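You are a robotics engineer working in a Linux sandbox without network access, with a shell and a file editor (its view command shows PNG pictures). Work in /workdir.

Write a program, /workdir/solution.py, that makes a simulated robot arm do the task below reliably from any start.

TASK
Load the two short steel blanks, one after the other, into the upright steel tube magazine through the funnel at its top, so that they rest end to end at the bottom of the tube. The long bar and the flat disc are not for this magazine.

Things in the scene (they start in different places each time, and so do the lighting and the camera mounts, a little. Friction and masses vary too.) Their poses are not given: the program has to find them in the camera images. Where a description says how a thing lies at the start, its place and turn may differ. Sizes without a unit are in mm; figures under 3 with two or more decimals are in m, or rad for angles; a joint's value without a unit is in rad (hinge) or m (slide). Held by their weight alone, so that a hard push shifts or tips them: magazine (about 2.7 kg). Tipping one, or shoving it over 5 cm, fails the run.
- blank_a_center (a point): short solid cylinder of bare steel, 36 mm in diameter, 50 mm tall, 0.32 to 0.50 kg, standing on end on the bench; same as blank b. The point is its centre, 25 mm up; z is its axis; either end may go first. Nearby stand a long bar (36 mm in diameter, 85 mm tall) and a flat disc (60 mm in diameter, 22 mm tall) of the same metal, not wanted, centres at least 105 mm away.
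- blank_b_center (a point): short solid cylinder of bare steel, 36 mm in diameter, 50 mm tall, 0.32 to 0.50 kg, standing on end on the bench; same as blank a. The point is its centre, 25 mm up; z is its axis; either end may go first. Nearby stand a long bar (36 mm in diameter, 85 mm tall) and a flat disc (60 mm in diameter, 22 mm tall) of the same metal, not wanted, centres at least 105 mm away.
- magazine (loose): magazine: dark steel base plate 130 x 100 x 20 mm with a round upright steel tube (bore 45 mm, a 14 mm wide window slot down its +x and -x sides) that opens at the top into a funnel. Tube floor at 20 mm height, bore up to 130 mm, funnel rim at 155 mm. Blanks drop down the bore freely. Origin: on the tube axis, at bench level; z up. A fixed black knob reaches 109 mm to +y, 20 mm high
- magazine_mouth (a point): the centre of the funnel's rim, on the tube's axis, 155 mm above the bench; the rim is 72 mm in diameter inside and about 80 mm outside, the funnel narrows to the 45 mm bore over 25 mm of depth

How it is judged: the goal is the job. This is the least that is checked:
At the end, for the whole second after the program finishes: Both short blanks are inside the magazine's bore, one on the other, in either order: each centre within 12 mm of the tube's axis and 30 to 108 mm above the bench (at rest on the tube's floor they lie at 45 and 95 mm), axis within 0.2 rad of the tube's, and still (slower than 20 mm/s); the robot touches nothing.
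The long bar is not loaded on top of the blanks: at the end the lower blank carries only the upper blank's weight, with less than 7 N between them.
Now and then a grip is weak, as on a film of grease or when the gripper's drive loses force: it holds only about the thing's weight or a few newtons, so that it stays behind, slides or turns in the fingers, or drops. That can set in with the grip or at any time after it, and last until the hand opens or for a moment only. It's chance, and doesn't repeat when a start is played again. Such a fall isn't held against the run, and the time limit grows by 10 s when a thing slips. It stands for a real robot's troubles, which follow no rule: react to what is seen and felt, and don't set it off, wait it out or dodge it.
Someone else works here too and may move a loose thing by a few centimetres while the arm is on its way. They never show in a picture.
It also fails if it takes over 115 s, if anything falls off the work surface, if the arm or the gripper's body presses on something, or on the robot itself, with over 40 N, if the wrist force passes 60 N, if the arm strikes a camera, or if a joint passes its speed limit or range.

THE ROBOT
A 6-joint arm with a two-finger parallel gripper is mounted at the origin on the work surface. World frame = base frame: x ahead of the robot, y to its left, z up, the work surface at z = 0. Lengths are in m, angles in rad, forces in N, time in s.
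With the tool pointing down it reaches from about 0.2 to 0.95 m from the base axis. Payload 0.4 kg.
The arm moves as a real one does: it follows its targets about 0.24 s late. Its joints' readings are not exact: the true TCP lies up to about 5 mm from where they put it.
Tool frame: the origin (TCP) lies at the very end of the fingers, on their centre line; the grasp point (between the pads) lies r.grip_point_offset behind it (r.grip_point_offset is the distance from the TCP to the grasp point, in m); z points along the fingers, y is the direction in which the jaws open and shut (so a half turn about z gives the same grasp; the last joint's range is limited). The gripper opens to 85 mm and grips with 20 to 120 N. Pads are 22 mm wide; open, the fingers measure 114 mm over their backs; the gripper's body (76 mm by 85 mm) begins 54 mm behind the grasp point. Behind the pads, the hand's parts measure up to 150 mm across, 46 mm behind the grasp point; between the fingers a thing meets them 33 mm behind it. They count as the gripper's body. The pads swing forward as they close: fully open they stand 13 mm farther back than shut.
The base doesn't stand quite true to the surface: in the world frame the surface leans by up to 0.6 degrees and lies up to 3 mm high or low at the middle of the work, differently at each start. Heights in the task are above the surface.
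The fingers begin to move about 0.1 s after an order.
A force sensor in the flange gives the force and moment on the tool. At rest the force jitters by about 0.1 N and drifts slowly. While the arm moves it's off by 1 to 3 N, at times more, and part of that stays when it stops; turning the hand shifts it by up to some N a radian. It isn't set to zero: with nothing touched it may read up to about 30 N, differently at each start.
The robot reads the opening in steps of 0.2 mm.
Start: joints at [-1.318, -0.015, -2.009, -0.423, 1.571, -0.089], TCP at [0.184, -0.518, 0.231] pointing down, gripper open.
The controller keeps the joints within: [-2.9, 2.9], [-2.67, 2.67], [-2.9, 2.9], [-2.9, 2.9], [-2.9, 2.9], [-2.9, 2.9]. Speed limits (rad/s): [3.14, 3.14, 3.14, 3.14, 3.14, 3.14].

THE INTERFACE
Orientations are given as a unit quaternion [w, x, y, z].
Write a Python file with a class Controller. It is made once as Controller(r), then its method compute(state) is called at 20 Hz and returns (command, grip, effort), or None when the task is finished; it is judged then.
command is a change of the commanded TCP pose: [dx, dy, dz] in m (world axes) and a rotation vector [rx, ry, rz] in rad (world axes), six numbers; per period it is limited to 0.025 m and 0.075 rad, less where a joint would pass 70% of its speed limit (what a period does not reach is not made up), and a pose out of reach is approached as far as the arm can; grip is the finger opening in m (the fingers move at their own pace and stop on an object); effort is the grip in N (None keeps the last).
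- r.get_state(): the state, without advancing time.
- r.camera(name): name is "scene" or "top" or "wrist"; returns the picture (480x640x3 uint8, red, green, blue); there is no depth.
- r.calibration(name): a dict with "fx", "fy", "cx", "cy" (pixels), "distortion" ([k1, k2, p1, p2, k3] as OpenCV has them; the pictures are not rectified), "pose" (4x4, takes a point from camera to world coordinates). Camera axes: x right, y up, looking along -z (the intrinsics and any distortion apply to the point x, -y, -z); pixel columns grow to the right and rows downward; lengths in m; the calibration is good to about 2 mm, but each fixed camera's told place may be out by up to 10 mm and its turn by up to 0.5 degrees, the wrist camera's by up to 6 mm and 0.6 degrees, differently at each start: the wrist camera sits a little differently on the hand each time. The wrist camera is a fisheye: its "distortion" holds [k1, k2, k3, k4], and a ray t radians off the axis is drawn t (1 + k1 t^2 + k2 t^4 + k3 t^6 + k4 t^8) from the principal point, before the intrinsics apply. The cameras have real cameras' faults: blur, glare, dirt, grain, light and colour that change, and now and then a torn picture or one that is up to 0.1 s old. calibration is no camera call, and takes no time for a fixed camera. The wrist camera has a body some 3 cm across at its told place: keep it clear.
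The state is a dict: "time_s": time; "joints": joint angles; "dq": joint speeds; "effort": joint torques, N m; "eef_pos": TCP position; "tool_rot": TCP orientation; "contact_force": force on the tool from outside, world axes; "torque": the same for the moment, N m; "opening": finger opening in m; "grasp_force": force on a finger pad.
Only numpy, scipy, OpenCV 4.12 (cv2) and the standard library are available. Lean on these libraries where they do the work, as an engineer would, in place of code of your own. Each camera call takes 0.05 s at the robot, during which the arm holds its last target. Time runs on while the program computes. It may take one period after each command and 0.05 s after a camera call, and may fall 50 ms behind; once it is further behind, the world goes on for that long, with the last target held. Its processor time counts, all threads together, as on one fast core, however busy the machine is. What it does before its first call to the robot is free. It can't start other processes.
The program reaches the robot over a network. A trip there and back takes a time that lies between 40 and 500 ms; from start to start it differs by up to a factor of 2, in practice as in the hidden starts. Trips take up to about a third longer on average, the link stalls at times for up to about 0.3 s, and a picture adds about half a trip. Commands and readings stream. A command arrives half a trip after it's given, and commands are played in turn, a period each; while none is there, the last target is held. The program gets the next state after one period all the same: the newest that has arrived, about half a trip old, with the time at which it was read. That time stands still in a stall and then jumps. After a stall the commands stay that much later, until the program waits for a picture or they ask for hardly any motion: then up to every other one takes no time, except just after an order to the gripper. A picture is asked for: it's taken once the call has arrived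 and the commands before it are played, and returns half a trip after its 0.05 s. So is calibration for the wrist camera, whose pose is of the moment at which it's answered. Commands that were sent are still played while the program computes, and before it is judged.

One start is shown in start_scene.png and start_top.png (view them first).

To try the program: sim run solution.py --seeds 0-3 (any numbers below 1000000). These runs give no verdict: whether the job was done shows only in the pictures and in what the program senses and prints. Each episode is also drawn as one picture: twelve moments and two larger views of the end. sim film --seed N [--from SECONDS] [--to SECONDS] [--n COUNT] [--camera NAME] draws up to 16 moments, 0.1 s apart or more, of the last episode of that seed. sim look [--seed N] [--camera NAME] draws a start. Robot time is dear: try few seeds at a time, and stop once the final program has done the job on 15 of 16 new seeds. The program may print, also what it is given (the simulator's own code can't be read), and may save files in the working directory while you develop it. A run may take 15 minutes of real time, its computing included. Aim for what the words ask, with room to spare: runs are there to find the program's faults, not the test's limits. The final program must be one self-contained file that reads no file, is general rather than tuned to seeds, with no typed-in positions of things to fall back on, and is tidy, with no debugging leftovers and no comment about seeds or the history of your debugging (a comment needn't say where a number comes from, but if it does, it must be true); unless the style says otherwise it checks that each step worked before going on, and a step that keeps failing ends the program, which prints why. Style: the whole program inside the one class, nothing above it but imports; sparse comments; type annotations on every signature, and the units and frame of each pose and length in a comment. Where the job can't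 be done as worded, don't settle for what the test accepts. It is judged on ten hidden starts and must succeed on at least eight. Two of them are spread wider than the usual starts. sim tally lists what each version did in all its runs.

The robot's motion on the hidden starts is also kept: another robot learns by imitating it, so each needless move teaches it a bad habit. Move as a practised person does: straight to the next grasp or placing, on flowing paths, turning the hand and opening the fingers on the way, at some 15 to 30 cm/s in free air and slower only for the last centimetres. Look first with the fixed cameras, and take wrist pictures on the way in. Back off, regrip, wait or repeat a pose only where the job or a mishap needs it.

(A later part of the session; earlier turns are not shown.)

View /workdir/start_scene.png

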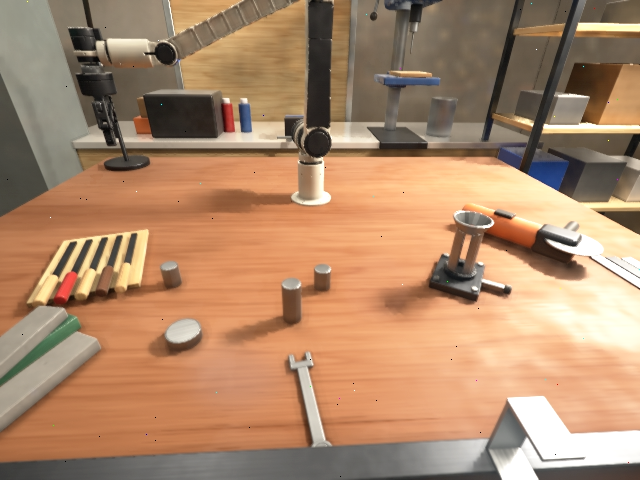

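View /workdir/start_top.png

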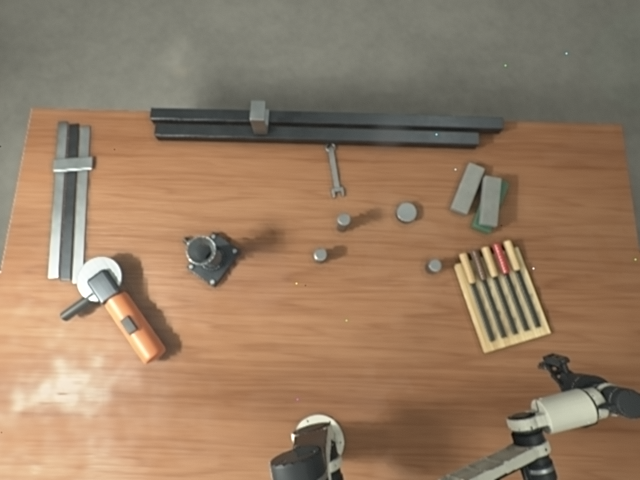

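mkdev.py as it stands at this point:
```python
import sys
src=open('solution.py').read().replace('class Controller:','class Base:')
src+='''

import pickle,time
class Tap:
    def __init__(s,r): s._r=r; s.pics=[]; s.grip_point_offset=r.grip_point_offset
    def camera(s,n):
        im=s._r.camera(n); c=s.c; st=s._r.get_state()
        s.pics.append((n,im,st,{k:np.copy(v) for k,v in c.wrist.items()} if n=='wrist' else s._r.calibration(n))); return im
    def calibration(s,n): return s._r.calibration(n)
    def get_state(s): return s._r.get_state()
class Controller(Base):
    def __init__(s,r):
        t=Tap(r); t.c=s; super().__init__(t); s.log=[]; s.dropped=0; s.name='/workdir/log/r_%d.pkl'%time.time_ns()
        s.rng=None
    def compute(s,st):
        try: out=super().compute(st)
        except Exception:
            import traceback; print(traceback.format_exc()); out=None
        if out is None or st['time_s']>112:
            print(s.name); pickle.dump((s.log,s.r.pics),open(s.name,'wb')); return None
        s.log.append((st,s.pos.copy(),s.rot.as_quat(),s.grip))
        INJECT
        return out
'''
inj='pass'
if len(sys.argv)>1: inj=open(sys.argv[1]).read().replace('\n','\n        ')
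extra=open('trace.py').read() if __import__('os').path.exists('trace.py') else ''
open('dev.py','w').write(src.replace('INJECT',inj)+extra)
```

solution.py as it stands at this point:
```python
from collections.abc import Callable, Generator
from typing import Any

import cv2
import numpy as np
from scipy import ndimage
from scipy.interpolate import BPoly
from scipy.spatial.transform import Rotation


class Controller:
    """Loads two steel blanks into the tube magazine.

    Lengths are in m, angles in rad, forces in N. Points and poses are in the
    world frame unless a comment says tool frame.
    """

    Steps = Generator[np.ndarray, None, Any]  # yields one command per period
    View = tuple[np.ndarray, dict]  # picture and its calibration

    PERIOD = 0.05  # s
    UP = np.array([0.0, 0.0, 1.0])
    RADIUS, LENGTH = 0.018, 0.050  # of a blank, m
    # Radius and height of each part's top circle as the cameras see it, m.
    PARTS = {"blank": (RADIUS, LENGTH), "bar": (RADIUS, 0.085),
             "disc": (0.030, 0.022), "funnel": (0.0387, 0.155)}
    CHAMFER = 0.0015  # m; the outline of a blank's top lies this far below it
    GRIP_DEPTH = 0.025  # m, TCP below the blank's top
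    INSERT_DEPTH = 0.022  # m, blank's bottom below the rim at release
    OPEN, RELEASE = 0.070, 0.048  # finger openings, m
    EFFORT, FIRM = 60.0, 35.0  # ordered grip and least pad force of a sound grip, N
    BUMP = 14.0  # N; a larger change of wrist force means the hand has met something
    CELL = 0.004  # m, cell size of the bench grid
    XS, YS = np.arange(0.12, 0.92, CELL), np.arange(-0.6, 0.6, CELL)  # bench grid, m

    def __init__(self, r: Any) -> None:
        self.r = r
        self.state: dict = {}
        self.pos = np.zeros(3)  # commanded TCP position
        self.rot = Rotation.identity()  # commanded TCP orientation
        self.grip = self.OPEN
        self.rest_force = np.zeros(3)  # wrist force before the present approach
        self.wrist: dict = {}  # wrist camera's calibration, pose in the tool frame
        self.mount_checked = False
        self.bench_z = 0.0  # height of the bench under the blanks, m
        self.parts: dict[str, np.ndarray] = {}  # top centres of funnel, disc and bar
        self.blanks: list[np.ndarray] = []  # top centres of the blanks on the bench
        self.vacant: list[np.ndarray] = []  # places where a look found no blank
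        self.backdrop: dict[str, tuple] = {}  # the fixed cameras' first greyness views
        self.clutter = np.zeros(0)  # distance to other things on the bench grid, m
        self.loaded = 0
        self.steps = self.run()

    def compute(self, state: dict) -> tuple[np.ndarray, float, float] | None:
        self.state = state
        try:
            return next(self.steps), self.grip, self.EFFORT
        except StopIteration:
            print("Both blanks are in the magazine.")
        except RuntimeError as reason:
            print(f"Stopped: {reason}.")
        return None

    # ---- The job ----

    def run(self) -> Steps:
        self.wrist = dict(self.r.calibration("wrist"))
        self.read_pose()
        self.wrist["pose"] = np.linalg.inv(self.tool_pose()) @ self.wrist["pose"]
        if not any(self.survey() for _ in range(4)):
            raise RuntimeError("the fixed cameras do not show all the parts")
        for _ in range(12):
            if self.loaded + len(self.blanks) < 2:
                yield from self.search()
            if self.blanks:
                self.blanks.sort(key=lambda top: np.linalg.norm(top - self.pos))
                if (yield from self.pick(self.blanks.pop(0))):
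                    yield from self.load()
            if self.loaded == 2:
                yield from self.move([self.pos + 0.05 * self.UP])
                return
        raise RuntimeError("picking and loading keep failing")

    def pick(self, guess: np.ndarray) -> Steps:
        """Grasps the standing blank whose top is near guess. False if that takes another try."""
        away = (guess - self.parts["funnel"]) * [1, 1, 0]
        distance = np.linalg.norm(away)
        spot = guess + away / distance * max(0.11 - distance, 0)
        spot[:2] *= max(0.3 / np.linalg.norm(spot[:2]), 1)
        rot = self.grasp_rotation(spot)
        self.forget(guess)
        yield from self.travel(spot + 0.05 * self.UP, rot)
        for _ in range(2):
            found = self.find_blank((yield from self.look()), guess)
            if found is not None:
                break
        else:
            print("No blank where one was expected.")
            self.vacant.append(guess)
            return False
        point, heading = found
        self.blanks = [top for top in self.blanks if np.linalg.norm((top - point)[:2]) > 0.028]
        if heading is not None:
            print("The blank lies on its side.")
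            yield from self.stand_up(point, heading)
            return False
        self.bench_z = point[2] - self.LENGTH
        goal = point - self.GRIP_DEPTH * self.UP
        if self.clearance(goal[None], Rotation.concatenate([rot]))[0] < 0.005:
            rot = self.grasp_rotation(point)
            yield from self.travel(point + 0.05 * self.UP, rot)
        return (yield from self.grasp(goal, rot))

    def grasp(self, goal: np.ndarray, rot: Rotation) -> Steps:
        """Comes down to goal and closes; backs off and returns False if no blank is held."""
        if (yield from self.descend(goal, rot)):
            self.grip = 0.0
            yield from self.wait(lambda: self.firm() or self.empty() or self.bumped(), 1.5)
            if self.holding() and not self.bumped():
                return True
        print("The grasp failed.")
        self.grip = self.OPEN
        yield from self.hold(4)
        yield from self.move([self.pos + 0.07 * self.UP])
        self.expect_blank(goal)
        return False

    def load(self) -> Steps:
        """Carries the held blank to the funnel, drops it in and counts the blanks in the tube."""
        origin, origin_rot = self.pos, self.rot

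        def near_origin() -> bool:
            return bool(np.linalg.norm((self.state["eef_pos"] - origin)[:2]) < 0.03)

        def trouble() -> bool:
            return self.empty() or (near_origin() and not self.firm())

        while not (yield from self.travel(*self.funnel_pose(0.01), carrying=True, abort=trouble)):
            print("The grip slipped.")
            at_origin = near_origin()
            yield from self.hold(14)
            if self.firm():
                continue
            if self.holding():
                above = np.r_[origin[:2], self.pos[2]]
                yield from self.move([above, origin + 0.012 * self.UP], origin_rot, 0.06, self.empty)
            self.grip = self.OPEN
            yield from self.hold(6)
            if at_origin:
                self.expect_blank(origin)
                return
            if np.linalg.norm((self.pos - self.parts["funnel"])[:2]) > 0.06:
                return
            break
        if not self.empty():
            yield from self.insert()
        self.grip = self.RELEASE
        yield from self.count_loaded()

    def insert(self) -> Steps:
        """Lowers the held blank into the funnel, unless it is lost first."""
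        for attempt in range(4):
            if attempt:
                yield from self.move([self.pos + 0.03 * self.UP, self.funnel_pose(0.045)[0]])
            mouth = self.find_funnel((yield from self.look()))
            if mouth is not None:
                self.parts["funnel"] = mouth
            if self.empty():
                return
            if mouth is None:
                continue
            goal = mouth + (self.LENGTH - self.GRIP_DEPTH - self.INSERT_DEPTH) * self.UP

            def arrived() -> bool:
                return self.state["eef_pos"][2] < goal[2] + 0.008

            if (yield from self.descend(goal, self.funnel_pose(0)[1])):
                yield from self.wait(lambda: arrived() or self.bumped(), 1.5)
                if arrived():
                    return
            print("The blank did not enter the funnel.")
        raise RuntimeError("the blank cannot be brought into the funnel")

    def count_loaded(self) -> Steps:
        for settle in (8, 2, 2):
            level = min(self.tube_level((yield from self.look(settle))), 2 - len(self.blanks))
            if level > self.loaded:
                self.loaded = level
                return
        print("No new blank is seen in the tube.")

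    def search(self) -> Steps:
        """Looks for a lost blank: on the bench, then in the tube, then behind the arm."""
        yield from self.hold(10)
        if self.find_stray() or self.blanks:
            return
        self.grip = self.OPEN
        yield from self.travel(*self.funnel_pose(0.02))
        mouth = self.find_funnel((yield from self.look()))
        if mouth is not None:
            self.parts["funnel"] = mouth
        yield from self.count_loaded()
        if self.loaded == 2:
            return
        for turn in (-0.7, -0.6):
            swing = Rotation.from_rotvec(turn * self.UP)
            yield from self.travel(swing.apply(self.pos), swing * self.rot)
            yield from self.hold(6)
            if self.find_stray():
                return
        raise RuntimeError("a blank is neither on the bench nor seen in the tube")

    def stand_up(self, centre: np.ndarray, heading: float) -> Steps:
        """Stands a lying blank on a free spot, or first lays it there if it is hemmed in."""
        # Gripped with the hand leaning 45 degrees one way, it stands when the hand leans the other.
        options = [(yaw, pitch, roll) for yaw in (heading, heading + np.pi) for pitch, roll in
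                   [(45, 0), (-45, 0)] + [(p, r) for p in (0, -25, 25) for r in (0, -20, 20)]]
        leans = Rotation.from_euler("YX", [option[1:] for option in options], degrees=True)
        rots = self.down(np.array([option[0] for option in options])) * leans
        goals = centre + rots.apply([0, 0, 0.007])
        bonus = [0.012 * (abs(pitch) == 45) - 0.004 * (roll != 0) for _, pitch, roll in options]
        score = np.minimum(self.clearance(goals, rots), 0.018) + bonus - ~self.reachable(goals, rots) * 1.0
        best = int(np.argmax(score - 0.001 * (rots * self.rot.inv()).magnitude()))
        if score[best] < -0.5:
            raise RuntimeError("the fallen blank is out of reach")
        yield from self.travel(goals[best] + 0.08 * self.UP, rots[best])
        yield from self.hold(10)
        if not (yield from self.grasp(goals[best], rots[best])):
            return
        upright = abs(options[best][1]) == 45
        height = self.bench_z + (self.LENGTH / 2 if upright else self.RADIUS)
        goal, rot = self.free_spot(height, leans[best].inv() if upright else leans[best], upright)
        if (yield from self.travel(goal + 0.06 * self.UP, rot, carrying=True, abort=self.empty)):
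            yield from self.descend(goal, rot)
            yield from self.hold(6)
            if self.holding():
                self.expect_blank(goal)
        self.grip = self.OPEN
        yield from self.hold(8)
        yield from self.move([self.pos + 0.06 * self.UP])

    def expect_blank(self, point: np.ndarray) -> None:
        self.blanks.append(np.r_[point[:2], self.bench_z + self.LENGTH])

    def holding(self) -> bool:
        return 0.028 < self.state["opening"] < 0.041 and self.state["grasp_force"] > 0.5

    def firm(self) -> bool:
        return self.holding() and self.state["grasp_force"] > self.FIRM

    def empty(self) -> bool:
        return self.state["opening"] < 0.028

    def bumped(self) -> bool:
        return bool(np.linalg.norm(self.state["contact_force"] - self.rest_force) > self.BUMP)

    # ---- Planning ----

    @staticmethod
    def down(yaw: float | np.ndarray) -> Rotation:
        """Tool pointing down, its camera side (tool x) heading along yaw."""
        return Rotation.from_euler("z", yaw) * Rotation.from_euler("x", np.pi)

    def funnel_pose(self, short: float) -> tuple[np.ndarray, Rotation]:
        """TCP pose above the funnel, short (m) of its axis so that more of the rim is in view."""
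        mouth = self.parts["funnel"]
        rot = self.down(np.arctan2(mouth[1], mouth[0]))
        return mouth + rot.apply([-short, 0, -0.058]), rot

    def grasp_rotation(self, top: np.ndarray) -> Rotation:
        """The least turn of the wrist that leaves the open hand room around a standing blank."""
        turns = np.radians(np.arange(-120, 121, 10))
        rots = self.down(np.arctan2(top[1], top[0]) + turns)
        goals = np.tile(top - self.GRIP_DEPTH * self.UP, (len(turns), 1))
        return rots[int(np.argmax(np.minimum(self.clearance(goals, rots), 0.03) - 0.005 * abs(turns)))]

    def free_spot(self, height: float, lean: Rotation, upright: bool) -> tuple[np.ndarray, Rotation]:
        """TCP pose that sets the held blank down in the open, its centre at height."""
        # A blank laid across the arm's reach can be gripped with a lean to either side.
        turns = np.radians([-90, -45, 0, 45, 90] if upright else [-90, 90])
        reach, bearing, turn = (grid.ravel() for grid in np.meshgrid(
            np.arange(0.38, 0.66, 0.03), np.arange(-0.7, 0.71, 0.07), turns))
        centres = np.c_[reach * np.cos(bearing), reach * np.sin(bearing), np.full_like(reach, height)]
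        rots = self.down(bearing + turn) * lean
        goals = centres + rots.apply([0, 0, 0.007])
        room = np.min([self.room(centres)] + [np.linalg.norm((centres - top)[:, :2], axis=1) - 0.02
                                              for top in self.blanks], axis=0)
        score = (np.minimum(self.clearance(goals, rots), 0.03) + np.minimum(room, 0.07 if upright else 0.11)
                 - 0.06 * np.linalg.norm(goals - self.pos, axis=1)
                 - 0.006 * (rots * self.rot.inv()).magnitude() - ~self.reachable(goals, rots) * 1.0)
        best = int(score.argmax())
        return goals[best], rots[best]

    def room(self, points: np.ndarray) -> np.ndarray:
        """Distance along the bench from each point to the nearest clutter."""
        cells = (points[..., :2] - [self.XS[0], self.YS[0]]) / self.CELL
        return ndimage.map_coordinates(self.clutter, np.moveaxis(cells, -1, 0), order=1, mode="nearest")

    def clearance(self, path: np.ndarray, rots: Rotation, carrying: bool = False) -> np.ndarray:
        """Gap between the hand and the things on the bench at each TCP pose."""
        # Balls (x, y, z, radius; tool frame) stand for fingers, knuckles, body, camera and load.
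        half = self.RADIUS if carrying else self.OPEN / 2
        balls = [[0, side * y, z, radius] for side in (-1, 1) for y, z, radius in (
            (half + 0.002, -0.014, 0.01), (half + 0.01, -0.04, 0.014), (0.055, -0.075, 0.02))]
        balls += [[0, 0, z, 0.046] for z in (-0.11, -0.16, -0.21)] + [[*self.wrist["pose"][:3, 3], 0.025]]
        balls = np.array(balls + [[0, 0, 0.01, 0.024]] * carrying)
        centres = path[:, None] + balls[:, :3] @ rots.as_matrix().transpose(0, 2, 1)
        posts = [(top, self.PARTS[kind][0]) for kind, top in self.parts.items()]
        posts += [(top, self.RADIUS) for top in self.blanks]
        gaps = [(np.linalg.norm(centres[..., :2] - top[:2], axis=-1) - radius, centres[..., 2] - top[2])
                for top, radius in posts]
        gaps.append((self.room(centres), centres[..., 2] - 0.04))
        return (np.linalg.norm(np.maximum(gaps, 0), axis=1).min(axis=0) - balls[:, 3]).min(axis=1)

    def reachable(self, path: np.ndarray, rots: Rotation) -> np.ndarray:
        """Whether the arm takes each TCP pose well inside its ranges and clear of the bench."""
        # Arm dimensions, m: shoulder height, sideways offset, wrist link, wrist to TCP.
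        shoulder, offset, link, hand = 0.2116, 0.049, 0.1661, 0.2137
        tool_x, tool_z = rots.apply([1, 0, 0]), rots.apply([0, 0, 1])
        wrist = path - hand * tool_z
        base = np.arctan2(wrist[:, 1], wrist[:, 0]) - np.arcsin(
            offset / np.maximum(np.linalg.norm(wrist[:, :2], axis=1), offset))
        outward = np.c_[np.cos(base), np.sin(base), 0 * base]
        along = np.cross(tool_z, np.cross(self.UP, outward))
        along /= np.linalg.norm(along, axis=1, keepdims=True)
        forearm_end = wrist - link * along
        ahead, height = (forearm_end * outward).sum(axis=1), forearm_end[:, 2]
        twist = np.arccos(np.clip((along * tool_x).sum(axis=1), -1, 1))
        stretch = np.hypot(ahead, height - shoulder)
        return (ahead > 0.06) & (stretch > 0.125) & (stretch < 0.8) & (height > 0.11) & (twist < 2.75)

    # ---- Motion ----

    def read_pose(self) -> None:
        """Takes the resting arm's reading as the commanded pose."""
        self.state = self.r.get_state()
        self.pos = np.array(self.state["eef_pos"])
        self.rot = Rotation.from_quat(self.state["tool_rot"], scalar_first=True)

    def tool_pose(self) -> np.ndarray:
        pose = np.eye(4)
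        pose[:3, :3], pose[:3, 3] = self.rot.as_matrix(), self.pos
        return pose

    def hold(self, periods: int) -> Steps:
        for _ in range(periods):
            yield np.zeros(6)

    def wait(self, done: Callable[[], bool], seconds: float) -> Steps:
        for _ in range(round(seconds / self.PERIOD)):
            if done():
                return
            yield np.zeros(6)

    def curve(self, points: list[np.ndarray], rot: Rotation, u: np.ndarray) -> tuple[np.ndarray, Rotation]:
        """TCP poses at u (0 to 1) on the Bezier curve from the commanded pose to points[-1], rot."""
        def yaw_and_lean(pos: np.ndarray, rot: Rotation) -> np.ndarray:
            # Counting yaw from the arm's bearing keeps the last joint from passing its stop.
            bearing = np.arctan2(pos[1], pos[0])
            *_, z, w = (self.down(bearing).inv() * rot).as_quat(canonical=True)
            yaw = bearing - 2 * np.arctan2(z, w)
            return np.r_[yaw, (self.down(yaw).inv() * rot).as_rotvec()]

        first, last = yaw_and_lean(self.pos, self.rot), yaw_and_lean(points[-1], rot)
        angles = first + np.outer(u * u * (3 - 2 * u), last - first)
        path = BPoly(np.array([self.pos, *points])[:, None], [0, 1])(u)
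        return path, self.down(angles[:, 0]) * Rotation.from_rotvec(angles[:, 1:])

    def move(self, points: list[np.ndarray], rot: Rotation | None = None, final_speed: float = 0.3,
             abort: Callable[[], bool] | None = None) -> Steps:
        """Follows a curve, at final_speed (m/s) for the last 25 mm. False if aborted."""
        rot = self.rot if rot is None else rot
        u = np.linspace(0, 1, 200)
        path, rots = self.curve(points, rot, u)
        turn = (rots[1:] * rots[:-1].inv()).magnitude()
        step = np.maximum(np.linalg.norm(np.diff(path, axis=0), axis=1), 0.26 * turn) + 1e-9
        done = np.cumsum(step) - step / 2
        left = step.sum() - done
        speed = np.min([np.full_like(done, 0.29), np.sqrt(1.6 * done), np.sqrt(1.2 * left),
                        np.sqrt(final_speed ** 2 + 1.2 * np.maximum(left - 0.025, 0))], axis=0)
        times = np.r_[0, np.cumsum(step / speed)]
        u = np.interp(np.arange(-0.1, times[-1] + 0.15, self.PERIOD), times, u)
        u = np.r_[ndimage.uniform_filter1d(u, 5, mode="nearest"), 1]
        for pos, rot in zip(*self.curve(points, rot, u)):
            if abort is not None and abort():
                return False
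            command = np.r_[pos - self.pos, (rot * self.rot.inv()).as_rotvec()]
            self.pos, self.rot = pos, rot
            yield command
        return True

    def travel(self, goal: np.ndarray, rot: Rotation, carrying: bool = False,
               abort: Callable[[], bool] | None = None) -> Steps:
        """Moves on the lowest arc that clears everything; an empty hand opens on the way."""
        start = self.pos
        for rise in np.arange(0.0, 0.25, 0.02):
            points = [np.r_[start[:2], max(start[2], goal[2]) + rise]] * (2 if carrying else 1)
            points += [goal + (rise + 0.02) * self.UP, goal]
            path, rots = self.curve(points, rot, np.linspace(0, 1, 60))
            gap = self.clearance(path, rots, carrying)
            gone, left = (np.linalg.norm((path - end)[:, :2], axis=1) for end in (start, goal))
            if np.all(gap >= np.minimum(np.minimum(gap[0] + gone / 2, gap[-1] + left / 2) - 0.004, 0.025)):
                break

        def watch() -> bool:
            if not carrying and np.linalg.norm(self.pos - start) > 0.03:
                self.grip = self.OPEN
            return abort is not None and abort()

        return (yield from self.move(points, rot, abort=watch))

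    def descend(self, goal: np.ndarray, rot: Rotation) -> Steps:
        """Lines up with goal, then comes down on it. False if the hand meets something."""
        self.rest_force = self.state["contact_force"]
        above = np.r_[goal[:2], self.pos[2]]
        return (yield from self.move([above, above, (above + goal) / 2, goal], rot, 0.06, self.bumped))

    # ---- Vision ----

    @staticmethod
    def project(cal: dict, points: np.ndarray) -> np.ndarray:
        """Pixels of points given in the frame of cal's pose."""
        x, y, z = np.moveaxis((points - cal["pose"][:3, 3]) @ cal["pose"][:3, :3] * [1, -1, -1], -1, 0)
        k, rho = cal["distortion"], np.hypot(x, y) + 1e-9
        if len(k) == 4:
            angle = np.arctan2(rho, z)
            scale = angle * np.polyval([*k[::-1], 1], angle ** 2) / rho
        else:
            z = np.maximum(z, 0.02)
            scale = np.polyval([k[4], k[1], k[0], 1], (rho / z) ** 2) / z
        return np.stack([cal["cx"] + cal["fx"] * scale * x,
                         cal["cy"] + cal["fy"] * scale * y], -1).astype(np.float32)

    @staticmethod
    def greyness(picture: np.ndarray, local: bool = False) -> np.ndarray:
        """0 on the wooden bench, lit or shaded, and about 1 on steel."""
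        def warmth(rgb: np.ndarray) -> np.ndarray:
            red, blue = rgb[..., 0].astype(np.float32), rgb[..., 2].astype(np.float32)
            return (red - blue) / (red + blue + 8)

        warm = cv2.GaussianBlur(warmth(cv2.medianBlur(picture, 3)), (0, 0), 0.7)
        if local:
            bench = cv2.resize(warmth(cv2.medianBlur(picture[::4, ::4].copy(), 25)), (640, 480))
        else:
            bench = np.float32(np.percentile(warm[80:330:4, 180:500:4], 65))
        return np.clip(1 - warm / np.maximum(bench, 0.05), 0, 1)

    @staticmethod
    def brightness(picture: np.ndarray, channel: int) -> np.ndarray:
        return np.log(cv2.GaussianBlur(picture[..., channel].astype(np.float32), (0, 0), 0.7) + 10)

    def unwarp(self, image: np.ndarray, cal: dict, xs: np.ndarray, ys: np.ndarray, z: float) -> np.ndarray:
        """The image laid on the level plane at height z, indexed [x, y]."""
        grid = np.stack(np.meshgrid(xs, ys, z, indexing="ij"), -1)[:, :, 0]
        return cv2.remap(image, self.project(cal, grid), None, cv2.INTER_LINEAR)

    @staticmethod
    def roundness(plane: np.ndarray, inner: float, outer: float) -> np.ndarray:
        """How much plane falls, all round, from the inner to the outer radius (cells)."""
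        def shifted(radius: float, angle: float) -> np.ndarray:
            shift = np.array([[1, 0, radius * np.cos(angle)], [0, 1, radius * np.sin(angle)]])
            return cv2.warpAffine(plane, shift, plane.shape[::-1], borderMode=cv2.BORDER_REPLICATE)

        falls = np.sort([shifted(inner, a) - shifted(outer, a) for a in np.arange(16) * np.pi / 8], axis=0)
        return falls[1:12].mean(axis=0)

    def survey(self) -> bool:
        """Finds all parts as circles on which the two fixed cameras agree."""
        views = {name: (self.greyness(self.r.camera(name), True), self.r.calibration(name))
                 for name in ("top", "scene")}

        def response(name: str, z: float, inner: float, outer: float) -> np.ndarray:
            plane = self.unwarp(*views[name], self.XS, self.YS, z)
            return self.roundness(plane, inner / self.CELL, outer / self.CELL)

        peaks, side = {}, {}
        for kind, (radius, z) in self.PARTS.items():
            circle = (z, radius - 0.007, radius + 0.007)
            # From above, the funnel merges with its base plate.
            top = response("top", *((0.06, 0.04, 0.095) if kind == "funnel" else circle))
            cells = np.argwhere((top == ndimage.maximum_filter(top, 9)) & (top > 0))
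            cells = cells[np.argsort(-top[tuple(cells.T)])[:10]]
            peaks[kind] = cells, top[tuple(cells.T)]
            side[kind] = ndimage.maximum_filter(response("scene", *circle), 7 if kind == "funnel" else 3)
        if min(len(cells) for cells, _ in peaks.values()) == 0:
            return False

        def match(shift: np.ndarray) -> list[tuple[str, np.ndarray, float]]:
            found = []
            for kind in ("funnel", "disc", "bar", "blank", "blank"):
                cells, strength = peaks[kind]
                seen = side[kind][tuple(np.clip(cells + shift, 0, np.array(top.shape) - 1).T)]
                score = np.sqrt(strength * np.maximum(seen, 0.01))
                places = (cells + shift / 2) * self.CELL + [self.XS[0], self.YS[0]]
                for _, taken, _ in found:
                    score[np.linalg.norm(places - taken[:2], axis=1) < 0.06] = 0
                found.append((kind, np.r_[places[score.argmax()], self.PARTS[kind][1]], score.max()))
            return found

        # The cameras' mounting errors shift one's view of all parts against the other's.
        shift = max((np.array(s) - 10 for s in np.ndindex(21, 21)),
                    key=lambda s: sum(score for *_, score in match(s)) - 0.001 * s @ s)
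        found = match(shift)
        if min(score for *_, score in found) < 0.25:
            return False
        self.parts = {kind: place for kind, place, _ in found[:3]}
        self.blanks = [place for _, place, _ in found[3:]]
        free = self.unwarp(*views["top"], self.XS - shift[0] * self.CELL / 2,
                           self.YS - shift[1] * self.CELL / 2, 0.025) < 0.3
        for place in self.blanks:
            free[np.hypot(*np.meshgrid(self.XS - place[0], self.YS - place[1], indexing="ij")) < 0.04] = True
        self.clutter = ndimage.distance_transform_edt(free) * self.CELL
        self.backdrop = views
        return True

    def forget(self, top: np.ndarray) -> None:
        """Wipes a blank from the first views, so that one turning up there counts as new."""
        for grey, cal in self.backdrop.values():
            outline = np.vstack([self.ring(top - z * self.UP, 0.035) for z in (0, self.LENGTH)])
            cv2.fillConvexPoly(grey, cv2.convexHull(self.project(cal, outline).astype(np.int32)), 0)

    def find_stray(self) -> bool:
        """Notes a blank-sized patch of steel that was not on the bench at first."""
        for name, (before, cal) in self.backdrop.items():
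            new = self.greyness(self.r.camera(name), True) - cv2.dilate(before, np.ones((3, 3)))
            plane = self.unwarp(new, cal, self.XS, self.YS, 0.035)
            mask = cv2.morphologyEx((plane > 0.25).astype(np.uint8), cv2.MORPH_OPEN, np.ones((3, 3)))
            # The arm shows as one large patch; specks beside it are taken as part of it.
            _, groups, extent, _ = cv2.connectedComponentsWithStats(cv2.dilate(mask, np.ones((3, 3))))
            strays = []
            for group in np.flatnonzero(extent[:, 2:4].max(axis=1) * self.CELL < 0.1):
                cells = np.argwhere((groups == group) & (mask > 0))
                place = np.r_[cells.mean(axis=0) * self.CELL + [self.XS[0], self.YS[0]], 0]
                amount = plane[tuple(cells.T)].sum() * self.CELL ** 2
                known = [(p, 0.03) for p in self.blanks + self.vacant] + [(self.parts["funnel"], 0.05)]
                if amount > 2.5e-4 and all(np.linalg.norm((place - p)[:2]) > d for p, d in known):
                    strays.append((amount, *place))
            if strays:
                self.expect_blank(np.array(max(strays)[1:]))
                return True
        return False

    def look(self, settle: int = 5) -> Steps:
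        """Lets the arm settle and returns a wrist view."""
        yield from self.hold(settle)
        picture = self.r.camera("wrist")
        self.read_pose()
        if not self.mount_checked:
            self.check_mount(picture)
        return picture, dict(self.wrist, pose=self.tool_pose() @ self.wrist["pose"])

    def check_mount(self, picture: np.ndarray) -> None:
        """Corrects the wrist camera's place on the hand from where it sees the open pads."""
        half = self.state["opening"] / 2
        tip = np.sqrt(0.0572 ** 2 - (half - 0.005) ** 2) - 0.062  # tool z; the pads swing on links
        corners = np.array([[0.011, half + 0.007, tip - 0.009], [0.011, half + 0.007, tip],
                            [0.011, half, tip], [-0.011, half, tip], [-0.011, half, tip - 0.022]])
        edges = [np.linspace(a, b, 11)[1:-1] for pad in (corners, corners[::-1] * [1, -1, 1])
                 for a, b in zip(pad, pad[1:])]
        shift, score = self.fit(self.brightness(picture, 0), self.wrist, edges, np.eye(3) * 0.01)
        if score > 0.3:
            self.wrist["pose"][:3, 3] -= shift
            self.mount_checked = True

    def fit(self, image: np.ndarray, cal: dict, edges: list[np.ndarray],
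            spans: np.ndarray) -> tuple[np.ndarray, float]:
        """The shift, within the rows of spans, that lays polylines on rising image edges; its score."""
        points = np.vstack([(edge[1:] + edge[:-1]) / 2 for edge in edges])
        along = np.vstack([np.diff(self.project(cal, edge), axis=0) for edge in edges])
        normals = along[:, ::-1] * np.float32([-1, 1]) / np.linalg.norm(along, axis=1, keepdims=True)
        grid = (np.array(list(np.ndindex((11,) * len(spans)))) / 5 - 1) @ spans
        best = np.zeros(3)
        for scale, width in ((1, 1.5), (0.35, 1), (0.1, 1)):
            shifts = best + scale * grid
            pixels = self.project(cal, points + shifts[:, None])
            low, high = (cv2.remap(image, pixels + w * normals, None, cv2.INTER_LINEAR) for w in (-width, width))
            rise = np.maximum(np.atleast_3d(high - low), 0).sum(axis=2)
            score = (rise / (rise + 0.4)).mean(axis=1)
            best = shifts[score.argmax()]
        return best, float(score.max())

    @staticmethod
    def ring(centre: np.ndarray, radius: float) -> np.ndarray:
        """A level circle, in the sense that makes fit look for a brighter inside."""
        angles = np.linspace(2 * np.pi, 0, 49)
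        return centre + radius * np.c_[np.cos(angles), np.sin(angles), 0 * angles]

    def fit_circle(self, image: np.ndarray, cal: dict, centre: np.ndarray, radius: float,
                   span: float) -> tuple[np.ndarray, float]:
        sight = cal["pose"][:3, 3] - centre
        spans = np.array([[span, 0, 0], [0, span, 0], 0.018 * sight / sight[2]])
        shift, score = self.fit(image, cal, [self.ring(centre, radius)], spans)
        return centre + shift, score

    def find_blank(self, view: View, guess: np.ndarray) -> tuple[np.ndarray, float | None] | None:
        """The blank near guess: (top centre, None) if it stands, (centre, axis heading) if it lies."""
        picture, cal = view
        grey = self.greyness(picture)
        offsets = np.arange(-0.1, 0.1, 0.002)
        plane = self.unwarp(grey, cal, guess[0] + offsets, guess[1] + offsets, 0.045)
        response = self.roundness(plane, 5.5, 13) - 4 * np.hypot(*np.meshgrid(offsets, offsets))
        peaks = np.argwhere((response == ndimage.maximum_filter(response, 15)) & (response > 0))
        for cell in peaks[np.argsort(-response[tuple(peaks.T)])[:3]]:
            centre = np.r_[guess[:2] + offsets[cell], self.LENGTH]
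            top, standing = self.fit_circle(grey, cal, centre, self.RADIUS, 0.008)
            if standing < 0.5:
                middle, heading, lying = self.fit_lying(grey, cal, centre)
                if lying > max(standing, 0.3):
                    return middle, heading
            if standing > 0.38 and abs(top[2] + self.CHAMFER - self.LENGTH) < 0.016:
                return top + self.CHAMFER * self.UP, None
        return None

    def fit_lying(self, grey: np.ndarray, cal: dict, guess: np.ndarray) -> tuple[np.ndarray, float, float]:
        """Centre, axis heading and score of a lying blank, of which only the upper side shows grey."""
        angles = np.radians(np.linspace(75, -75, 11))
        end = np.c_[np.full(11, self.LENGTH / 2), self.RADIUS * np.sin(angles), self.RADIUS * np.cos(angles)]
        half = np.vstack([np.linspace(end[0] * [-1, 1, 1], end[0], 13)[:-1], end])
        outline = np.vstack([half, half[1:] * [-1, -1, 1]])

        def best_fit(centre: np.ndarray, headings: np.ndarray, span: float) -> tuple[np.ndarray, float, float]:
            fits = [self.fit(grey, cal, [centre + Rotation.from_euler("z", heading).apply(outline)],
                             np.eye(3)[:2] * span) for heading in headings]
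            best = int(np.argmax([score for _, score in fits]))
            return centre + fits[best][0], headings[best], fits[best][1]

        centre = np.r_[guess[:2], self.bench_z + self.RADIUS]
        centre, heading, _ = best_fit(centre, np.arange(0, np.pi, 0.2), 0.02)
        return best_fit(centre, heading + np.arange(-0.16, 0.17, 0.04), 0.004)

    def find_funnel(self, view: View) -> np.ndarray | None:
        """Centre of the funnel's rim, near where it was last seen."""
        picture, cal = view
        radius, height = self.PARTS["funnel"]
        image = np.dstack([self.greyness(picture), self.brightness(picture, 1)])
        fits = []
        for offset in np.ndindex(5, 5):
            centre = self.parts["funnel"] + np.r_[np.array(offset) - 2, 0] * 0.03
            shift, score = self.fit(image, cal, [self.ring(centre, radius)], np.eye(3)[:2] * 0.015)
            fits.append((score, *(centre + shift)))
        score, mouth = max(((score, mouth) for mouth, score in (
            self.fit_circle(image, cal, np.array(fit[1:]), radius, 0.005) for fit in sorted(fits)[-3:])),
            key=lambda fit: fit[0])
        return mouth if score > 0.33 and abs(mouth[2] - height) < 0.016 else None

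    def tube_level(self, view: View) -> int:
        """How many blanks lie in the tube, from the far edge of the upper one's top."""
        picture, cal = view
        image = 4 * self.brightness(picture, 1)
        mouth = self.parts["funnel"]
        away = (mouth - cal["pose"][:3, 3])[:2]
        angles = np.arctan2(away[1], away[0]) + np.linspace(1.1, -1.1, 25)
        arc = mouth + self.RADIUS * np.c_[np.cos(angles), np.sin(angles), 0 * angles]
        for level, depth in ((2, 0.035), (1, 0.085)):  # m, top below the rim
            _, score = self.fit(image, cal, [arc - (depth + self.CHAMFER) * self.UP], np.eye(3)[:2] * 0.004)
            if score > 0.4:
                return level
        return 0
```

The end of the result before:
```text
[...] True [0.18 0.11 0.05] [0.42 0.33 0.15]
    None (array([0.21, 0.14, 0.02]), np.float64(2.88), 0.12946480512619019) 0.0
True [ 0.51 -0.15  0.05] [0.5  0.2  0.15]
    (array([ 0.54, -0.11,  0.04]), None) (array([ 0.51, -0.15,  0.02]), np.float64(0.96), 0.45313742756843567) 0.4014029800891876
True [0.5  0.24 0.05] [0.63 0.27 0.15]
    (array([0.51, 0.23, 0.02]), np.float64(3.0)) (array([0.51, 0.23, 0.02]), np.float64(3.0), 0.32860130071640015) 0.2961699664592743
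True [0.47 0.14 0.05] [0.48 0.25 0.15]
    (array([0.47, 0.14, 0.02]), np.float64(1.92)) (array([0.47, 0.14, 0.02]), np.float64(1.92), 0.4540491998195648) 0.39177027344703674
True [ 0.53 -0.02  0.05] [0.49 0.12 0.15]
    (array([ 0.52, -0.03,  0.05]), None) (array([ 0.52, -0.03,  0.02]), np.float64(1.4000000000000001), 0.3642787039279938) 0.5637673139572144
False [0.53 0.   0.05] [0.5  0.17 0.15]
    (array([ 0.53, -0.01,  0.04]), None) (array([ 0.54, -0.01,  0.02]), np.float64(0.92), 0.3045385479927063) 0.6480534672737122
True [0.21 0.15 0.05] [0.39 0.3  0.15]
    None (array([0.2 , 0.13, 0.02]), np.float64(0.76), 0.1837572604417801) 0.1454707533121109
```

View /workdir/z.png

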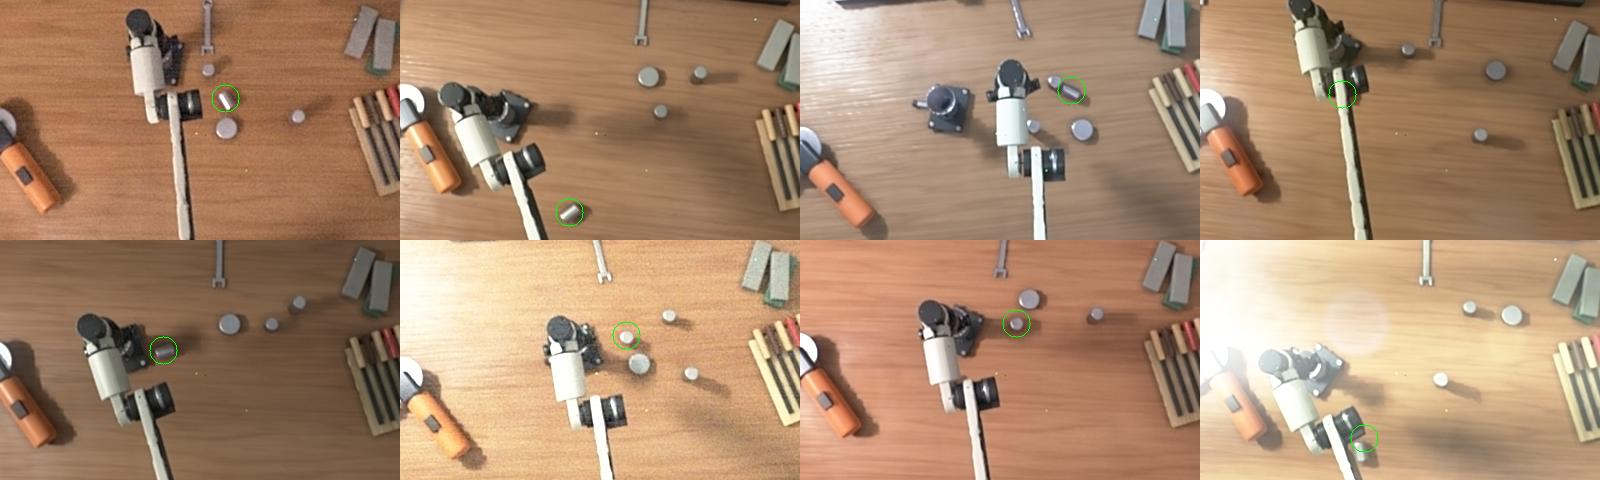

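```bash
cd /workdir; python3 - <<'E'
s=open('solution.py').read()
def rep(a,b):
    global s
    assert s.count(a)==1,a
    s=s.replace(a,b)
a=s.index("        point, heading = found"); b=s.index("    def insert(")
s=s[:a]+'''        point, heading = found
        others = [top for top in self.blanks if np.linalg.norm((top - point)[:2]) > 0.028]
        self.blanks = others if len(others) == len(self.blanks) else others + [guess]
        if heading is not None:
            print("The blank lies on its side.")
            yield from self.set_upright(point, heading)
            return False
        self.bench_z = point[2] - self.LENGTH
        goal = point - self.GRIP_DEPTH * self.UP
        rots = Rotation.concatenate([rot, self.grasp_rotation(point)])
        goals = np.array([goal, goal])
        gaps = self.clearance(goals, rots)
        if gaps[1] < -0.012 or not self.reachable(goals, rots)[1]:
            print("The blank cannot be gripped from straight above.")
            yield from self.set_upright(goal, None)
            return False
        if gaps[0] < min(0.005, gaps[1] - 0.003):
            rot = rots[1]
            yield from self.travel(point + 0.05 * self.UP, rot)
        return (yield from self.grasp(goal, rot))

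    def grasp(self, goal: np.ndarray, rot: Rotation) -> Steps:
        """Comes down to goal and closes; backs off and returns False unless a blank is held firmly."""
        if (yield from self.descend(goal, rot)):
            self.grip = 0.0
            yield from self.wait(lambda: self.holding() or self.empty() or self.bumped(), 1.8)
            yield from self.wait(lambda: self.firm() or self.bumped(), 0.5)
            if self.firm() and not self.bumped():
                return True
        print("The grasp failed.")
        self.grip = self.OPEN
        yield from self.hold(4)
        yield from self.move([self.pos + 0.07 * self.UP])
        self.expect_blank(goal)
        return False

    def load(self) -> Steps:
        """Carries the held blank to the funnel, drops it in and counts the blanks in the tube."""
        origin, origin_rot = self.pos, self.rot

        def lifting() -> bool:
            return bool(np.linalg.norm((self.state["eef_pos"] - origin)[:2]) < 0.03)

        def slipping() -> bool:
            return self.empty() or (lifting() and not self.firm())

        while not (yield from self.travel(*self.funnel_pose(0.01), carrying=True, abort=slipping)):
            print("The grip slipped.")
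            if lifting():
                self.expect_blank(origin)
                yield from self.wait(lambda: np.linalg.norm(self.state["eef_pos"] - self.pos) < 0.005, 1.0)
                if self.firm():
                    self.blanks.pop()
                    continue
                if self.holding() and self.pos[2] > origin[2] + 0.012:
                    above = np.r_[origin[:2], self.pos[2]]
                    yield from self.move([above, origin + 0.012 * self.UP], origin_rot, 0.06, self.empty)
                    yield from self.hold(4)
            self.grip = self.OPEN
            yield from self.hold(6)
            return
        yield from self.insert()
        self.grip = self.RELEASE
        yield from self.count_loaded()

'''+s[b:]
a=s.index("    def stand_up("); b=s.index("    def expect_blank(")
s=s[:a]+'''    def set_upright(self, centre: np.ndarray, heading: float | None) -> Steps:
        """Stands a fallen blank on a free spot; one that lies hemmed in is only laid there."""
        if heading is None:
            options = [(yaw, pitch, 0) for yaw in np.arange(12) * np.pi / 6 for pitch in (-30, 30)]
        else:
            options = [(yaw, pitch, roll) for yaw in (heading, heading + np.pi) for pitch, roll in
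                       [(45, 0), (-45, 0)] + [(p, r) for p in (0, -25, 25) for r in (0, -20, 20)]]
        yaws, pitches, rolls = np.array(options).T
        # Gripped with the hand leaning 45 degrees one way, it stands when the hand leans the other.
        rights = abs(pitches) == 45
        leans = Rotation.from_euler("YX", np.c_[pitches, rolls], degrees=True)
        rots = self.down(yaws) * leans
        goals = centre + rots.apply([0, 0, self.PAD_SETBACK])
        score = (np.minimum(self.clearance(goals, rots), 0.018) + 0.012 * rights - 0.004 * (rolls != 0)
                 - 0.001 * (rots * self.rot.inv()).magnitude())
        reachable = self.reachable(goals, rots)
        if not reachable.any():
            raise RuntimeError("the fallen blank is out of reach")
        best = int(np.argmax(np.where(reachable, score, -np.inf)))
        yield from self.travel(goals[best] + 0.08 * self.UP, rots[best])
        yield from self.hold(10)
        if not (yield from self.grasp(goals[best], rots[best])):
            return
        lean = leans[best].inv() if rights[best] else leans[best]
        goal, rot = self.free_spot(lean, rights[best] or heading is None)
        if (yield from self.travel(goal + 0.06 * self.UP, rot, carrying=True, abort=self.empty)):
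            yield from self.descend(goal, rot)
            yield from self.hold(6)
            if self.holding():
                self.expect_blank(goal)
        self.grip = self.OPEN
        yield from self.hold(8)
        yield from self.move([self.pos + 0.06 * self.UP])

'''+s[b:]
rep('''    def free_spot(self, height: float, lean: Rotation, upright: bool) -> tuple[np.ndarray, Rotation]:
        """TCP pose that sets the held blank down in the open, its centre at height."""
''','''    def free_spot(self, lean: Rotation, upright: bool) -> tuple[np.ndarray, Rotation]:
        """TCP pose that sets the held blank down in the open; lean is in the tool frame."""
        height = self.bench_z + (self.LENGTH / 2 if upright else self.RADIUS)
''')
rep("rots.apply([0, 0, 0.007])","rots.apply([0, 0, self.PAD_SETBACK])")
rep('''    INSERT_DEPTH =''','''    PAD_SETBACK = 0.007  # m, TCP beyond the centre of a fallen blank, along tool z
    INSERT_DEPTH =''')
rep("if score > 0.4:\n                return level","if score > 0.46:\n                return level")
rep("        yield from self.hold(10)\n        if self.find_stray()","        yield from self.hold(14)\n        if self.find_stray()")
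open('solution.py','w').write(s)
E
cat > trace.py <<'E'

np.set_printoptions(precision=3,suppress=True,linewidth=200)
def _wrap(name,gen):
    f=getattr(Base,name)
    def show(o):
        if isinstance(o,Rotation): return str(o.as_euler('ZYX',degrees=True).round())
        if isinstance(o,(tuple,list)): return '('+', '.join(show(x) for x in o)+')'
        return '%.2f'%o if isinstance(o,(float,np.floating)) else str(o)
    def g(s,*a,**k):
        s.sc=[]; o=f(s,*a,**k)
        print('  %.1f %s %s'%(s.state['time_s'],name,show(o)), np.array(s.sc[-3:]) if name!='free_spot' else '', show(s.blanks) if name=='find_stray' else ''); return o
    def h(s,*a,**k):
        print('  %.1f %s %s'%(s.state['time_s'],name,show(a))); return (yield from f(s,*a,**k))
    setattr(Controller,name,h if gen else g)
def _fit(s,*a):
    o=Base.fit(s,*a); s.__dict__.setdefault('sc',[]).append(round(o[1],2)); return o
Controller.fit=_fit
for n in ('find_blank','find_funnel','tube_level','find_stray','free_spot'): _wrap(n,False)
for n in ('grasp',): _wrap(n,True)
E
cat > inj.py <<'E'
if s.rng is None and s.parts:
    s.rng=np.random.default_rng(int(s.parts['funnel'][0]*1e4+s.parts['bar'][1]*1e5+1e6)); s.when=s.rng.choice([.3,.22,.17,.12,.08,.04,.0105]); s.cnt=0; s.which=s.rng.integers(2); print('drop at',s.when,s.which)
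if s.parts and s.grip==0 and s.loaded==s.which and s.pos[2]>.12 and (np.linalg.norm((s.pos-s.parts['funnel'])[:2])<s.when or s.cnt):
    s.cnt+=1; w=3 if s.when<.031 else 0
    if w<s.cnt<w+6: out=(out[0],.042,out[2])
E
python3 mkdev.py inj.py; sim run dev.py --seeds 20-23
```

```text
seed 20: ran (65.23 s, 0.57 s of it while the program computed)
  peaks (forces smoothed over 0.04 s; joint_speed as a share of its limit): {'wrist_N': 7.68, 'joint_speed': 0.48}; upsets: ['blank_a was moved 26 mm at 3.1 s']
  printed:
    drop at 0.12 1
      4.3 find_blank ([ 0.387 -0.282  0.05 ], None) [0.64] 
      4.3 grasp ([ 0.387 -0.282  0.025], [-37.  -0. 180.])
    The grasp failed.
      9.0 find_blank ([ 0.387 -0.282  0.049], None) [0.63] 
      9.0 grasp ([ 0.387 -0.282  0.024], [-36.   0. 180.])
      14.8 find_funnel [0.547 0.254 0.154] [0.37 0.54 0.54] 
      17.4 tube_level 1 [0.18 0.59] 
      20.6 find_blank ([ 0.545 -0.187  0.05 ], None) [0.64] 
      20.6 grasp ([ 0.545 -0.187  0.025], [-19.   0. 180.])
    The grip slipped.
      25.6 find_blank ([ 0.544 -0.186  0.052], None) [0.63] 
      25.6 grasp ([ 0.544 -0.186  0.027], [-19.   0. 180.])
      31.2 find_funnel [0.546 0.254 0.153] [0.22 0.22 0.6 ] 
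      32.2 tube_level 1 [0.07 0.7 ] 
      32.9 tube_level 1 [0.06 0.69] 
      33.6 tube_level 1 [0.06 0.69] 
    No new blank is seen in the tube.
      34.1 find_stray True [] ([0.339 0.127 0.052])
      37.9 find_blank ([0.315 0.13  0.02 ], 1.76) [0.42 0.39 0.35] 
    The blank lies on its side.
      40.6 grasp ([0.314 0.135 0.015], [101. -45. 180.])
      42.7 free_spot ([0.349 0.15  0.022], [114.  45. 180.])  
      50.8 find_blank ([0.347 0.152 0.048], None) [0.6] 
      50.8 grasp ([0.347 0.152 0.023], [ 23.   0. 180.])
    The grasp failed.
      55.4 find_blank ([0.347 0.153 0.048], None) [0.6] 
      55.4 grasp ([0.347 0.153 0.023], [ 24.   0. 180.])
      60.2 find_funnel [0.547 0.254 0.154] [0.3  0.36 0.53] 
      62.7 tube_level 2 [0.69] 
    Both blanks are in the magazine.
    /workdir/log/r_1799218223535631179.pkl
seed 21: ran (61.98 s, 0.48 s of it while the program computed)
  peaks (forces smoothed over 0.04 s; joint_speed as a share of its limit): {'wrist_N': 32.68, 'joint_speed': 0.7}
  printed:
    drop at 0.12 0
      4.9 find_blank ([ 0.525 -0.238  0.047], None) [0.57] 
      4.9 grasp ([ 0.525 -0.238  0.022], [-24.   0. 180.])
      10.3 find_funnel [0.544 0.151 0.154] [0.48 0.48 0.48] 
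      11.5 tube_level 0 [0.1  0.21] 
      12.2 tube_level 0 [0.12 0.22] 
      12.9 tube_level 0 [0.1  0.21] 
    No new blank is seen in the tube.
      13.6 find_stray True [] ([ 0.63  -0.286  0.05 ], [0.452 0.075 0.047])
      17.5 find_blank ([0.452 0.074 0.015], 2.64) [0.45 0.43 0.4 ] 
    The blank lies on its side.
      20.7 grasp ([0.448 0.076 0.01 ], [ -29.   45. -180.])
    The grasp failed.
      26.9 find_blank ([0.455 0.074 0.015], 2.64) [0.41 0.4  0.37] 
    The blank lies on its side.
      30.0 grasp ([0.45  0.077 0.01 ], [ -29.   45. -180.])
      32.0 free_spot ([0.387 0.136 0.017], [-70. -45. 180.])  
      40.3 find_blank ([0.387 0.144 0.049], None) [0.58] 
      40.3 grasp ([0.387 0.144 0.024], [ 19.   0. 180.])
      45.0 find_funnel [0.553 0.149 0.154] [0.35 0.38 0.47] 
      47.7 tube_level 1 [0.15 0.47] 
      51.0 find_blank ([ 0.627 -0.292  0.046], None) [0.55] 
      51.0 grasp ([ 0.627 -0.292  0.021], [-24.   0. 180.])
      56.7 find_funnel [0.552 0.15  0.154] [0.35 0.39 0.44] 
      59.3 tube_level 2 [0.63] 
    Both blanks are in the magazine.
    /workdir/log/r_1799218223292223895.pkl
seed 22: ran (55.24 s, 0.49 s of it while the program computed)
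  peaks (forces smoothed over 0.04 s; joint_speed as a share of its limit): {'wrist_N': 7.49, 'joint_speed': 0.44}
  printed:
    drop at 0.12 1
      4.3 find_blank ([ 0.506 -0.316  0.048], None) [0.63] 
      4.3 grasp ([ 0.506 -0.316  0.023], [-42.   0. 180.])
      10.2 find_funnel [0.6   0.229 0.152] [0.28 0.42 0.51] 
      12.8 tube_level 0 [0.02 0.31] 
      13.4 tube_level 1 [0.15 0.51] 
      16.4 find_blank ([ 0.425 -0.12   0.047], None) [0.64] 
      16.4 grasp ([ 0.425 -0.12   0.022], [-16.   0. 180.])
      21.7 find_funnel [0.6   0.228 0.152] [0.19 0.22 0.57] 
      22.7 tube_level 1 [0.21 0.59] 
      23.4 tube_level 1 [0.2  0.59] 
      24.0 tube_level 1 [0.2  0.58] 
    No new blank is seen in the tube.
      24.7 find_stray True [] ([0.377 0.15  0.047])
      28.3 find_blank ([0.362 0.143 0.015], 1.72) [0.34 0.32 0.3 ] 
    The blank lies on its side.
      30.9 grasp ([0.361 0.148 0.01 ], [ 99. -45. 180.])
      32.9 free_spot ([0.349 0.15  0.017], [114.  45. 180.])  
      41.0 find_blank ([0.349 0.154 0.048], None) [0.62] 
      41.0 grasp ([0.349 0.154 0.023], [ 23.   0. 180.])
    The grip slipped.
      45.3 find_blank ([0.349 0.153 0.048], None) [0.62] 
      45.3 grasp ([0.349 0.153 0.023], [ 24.   0. 180.])
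      50.2 find_funnel [0.601 0.229 0.153] [0.29 0.4  0.51] 
      52.8 tube_level 2 [0.54] 
    Both blanks are in the magazine.
    /workdir/log/r_1799218223353353809.pkl
seed 23: ran (50.39 s, 0.47 s of it while the program computed)
  peaks (forces smoothed over 0.04 s; joint_speed as a share of its limit): {'wrist_N': 6.55, 'joint_speed': 0.42}; upsets: ['blank_a was moved 27 mm at 3.3 s']
  printed:
    drop at 0.08 0
      4.8 find_blank ([ 0.553 -0.175  0.053], None) [0.62] 
      4.8 grasp ([ 0.553 -0.175  0.028], [-20.   0. 180.])
      10.6 find_funnel [0.558 0.284 0.156] [0.24 0.24 0.58] 
      11.7 tube_level 0 [0.1 0.4] 
      12.4 tube_level 0 [0.11 0.41] 
      13.2 tube_level 0 [0.09 0.41] 
    No new blank is seen in the tube.
      13.8 find_stray True [] ([ 0.616 -0.118  0.05 ], [0.441 0.17  0.053])
      17.2 find_blank ([0.434 0.163 0.021], 2.44) [0.43 0.4  0.35] 
    The blank lies on its side.
      19.6 grasp ([0.438 0.16  0.016], [ -40.  -45. -180.])
      21.6 free_spot ([0.437 0.163 0.023], [-25.  45. 180.])  
      29.1 find_blank ([0.439 0.16  0.048], None) [0.6] 
      29.1 grasp ([0.439 0.16  0.023], [ 20.   0. 180.])
      33.8 find_funnel [0.559 0.285 0.155] [0.31 0.3  0.48] 
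      36.5 tube_level 1 [0.19 0.63] 
      39.7 find_blank ([ 0.618 -0.118  0.051], None) [0.6] 
      39.7 grasp ([ 0.618 -0.118  0.026], [-11.   0. 180.])
      45.2 find_funnel [0.557 0.284 0.156] [0.32 0.32 0.46] 
      47.9 tube_level 2 [0.67] 
    Both blanks are in the magazine.
    /workdir/log/r_1799218223241171320.pkl
seed 20 drawn, picture: /workdir/pics/film_39_20.png
seed 21 drawn, picture: /workdir/pics/film_39_21.png
seed 22 drawn, picture: /workdir/pics/film_39_22.png
seed 23 drawn, picture: /workdir/pics/film_39_23.png
4 run
```

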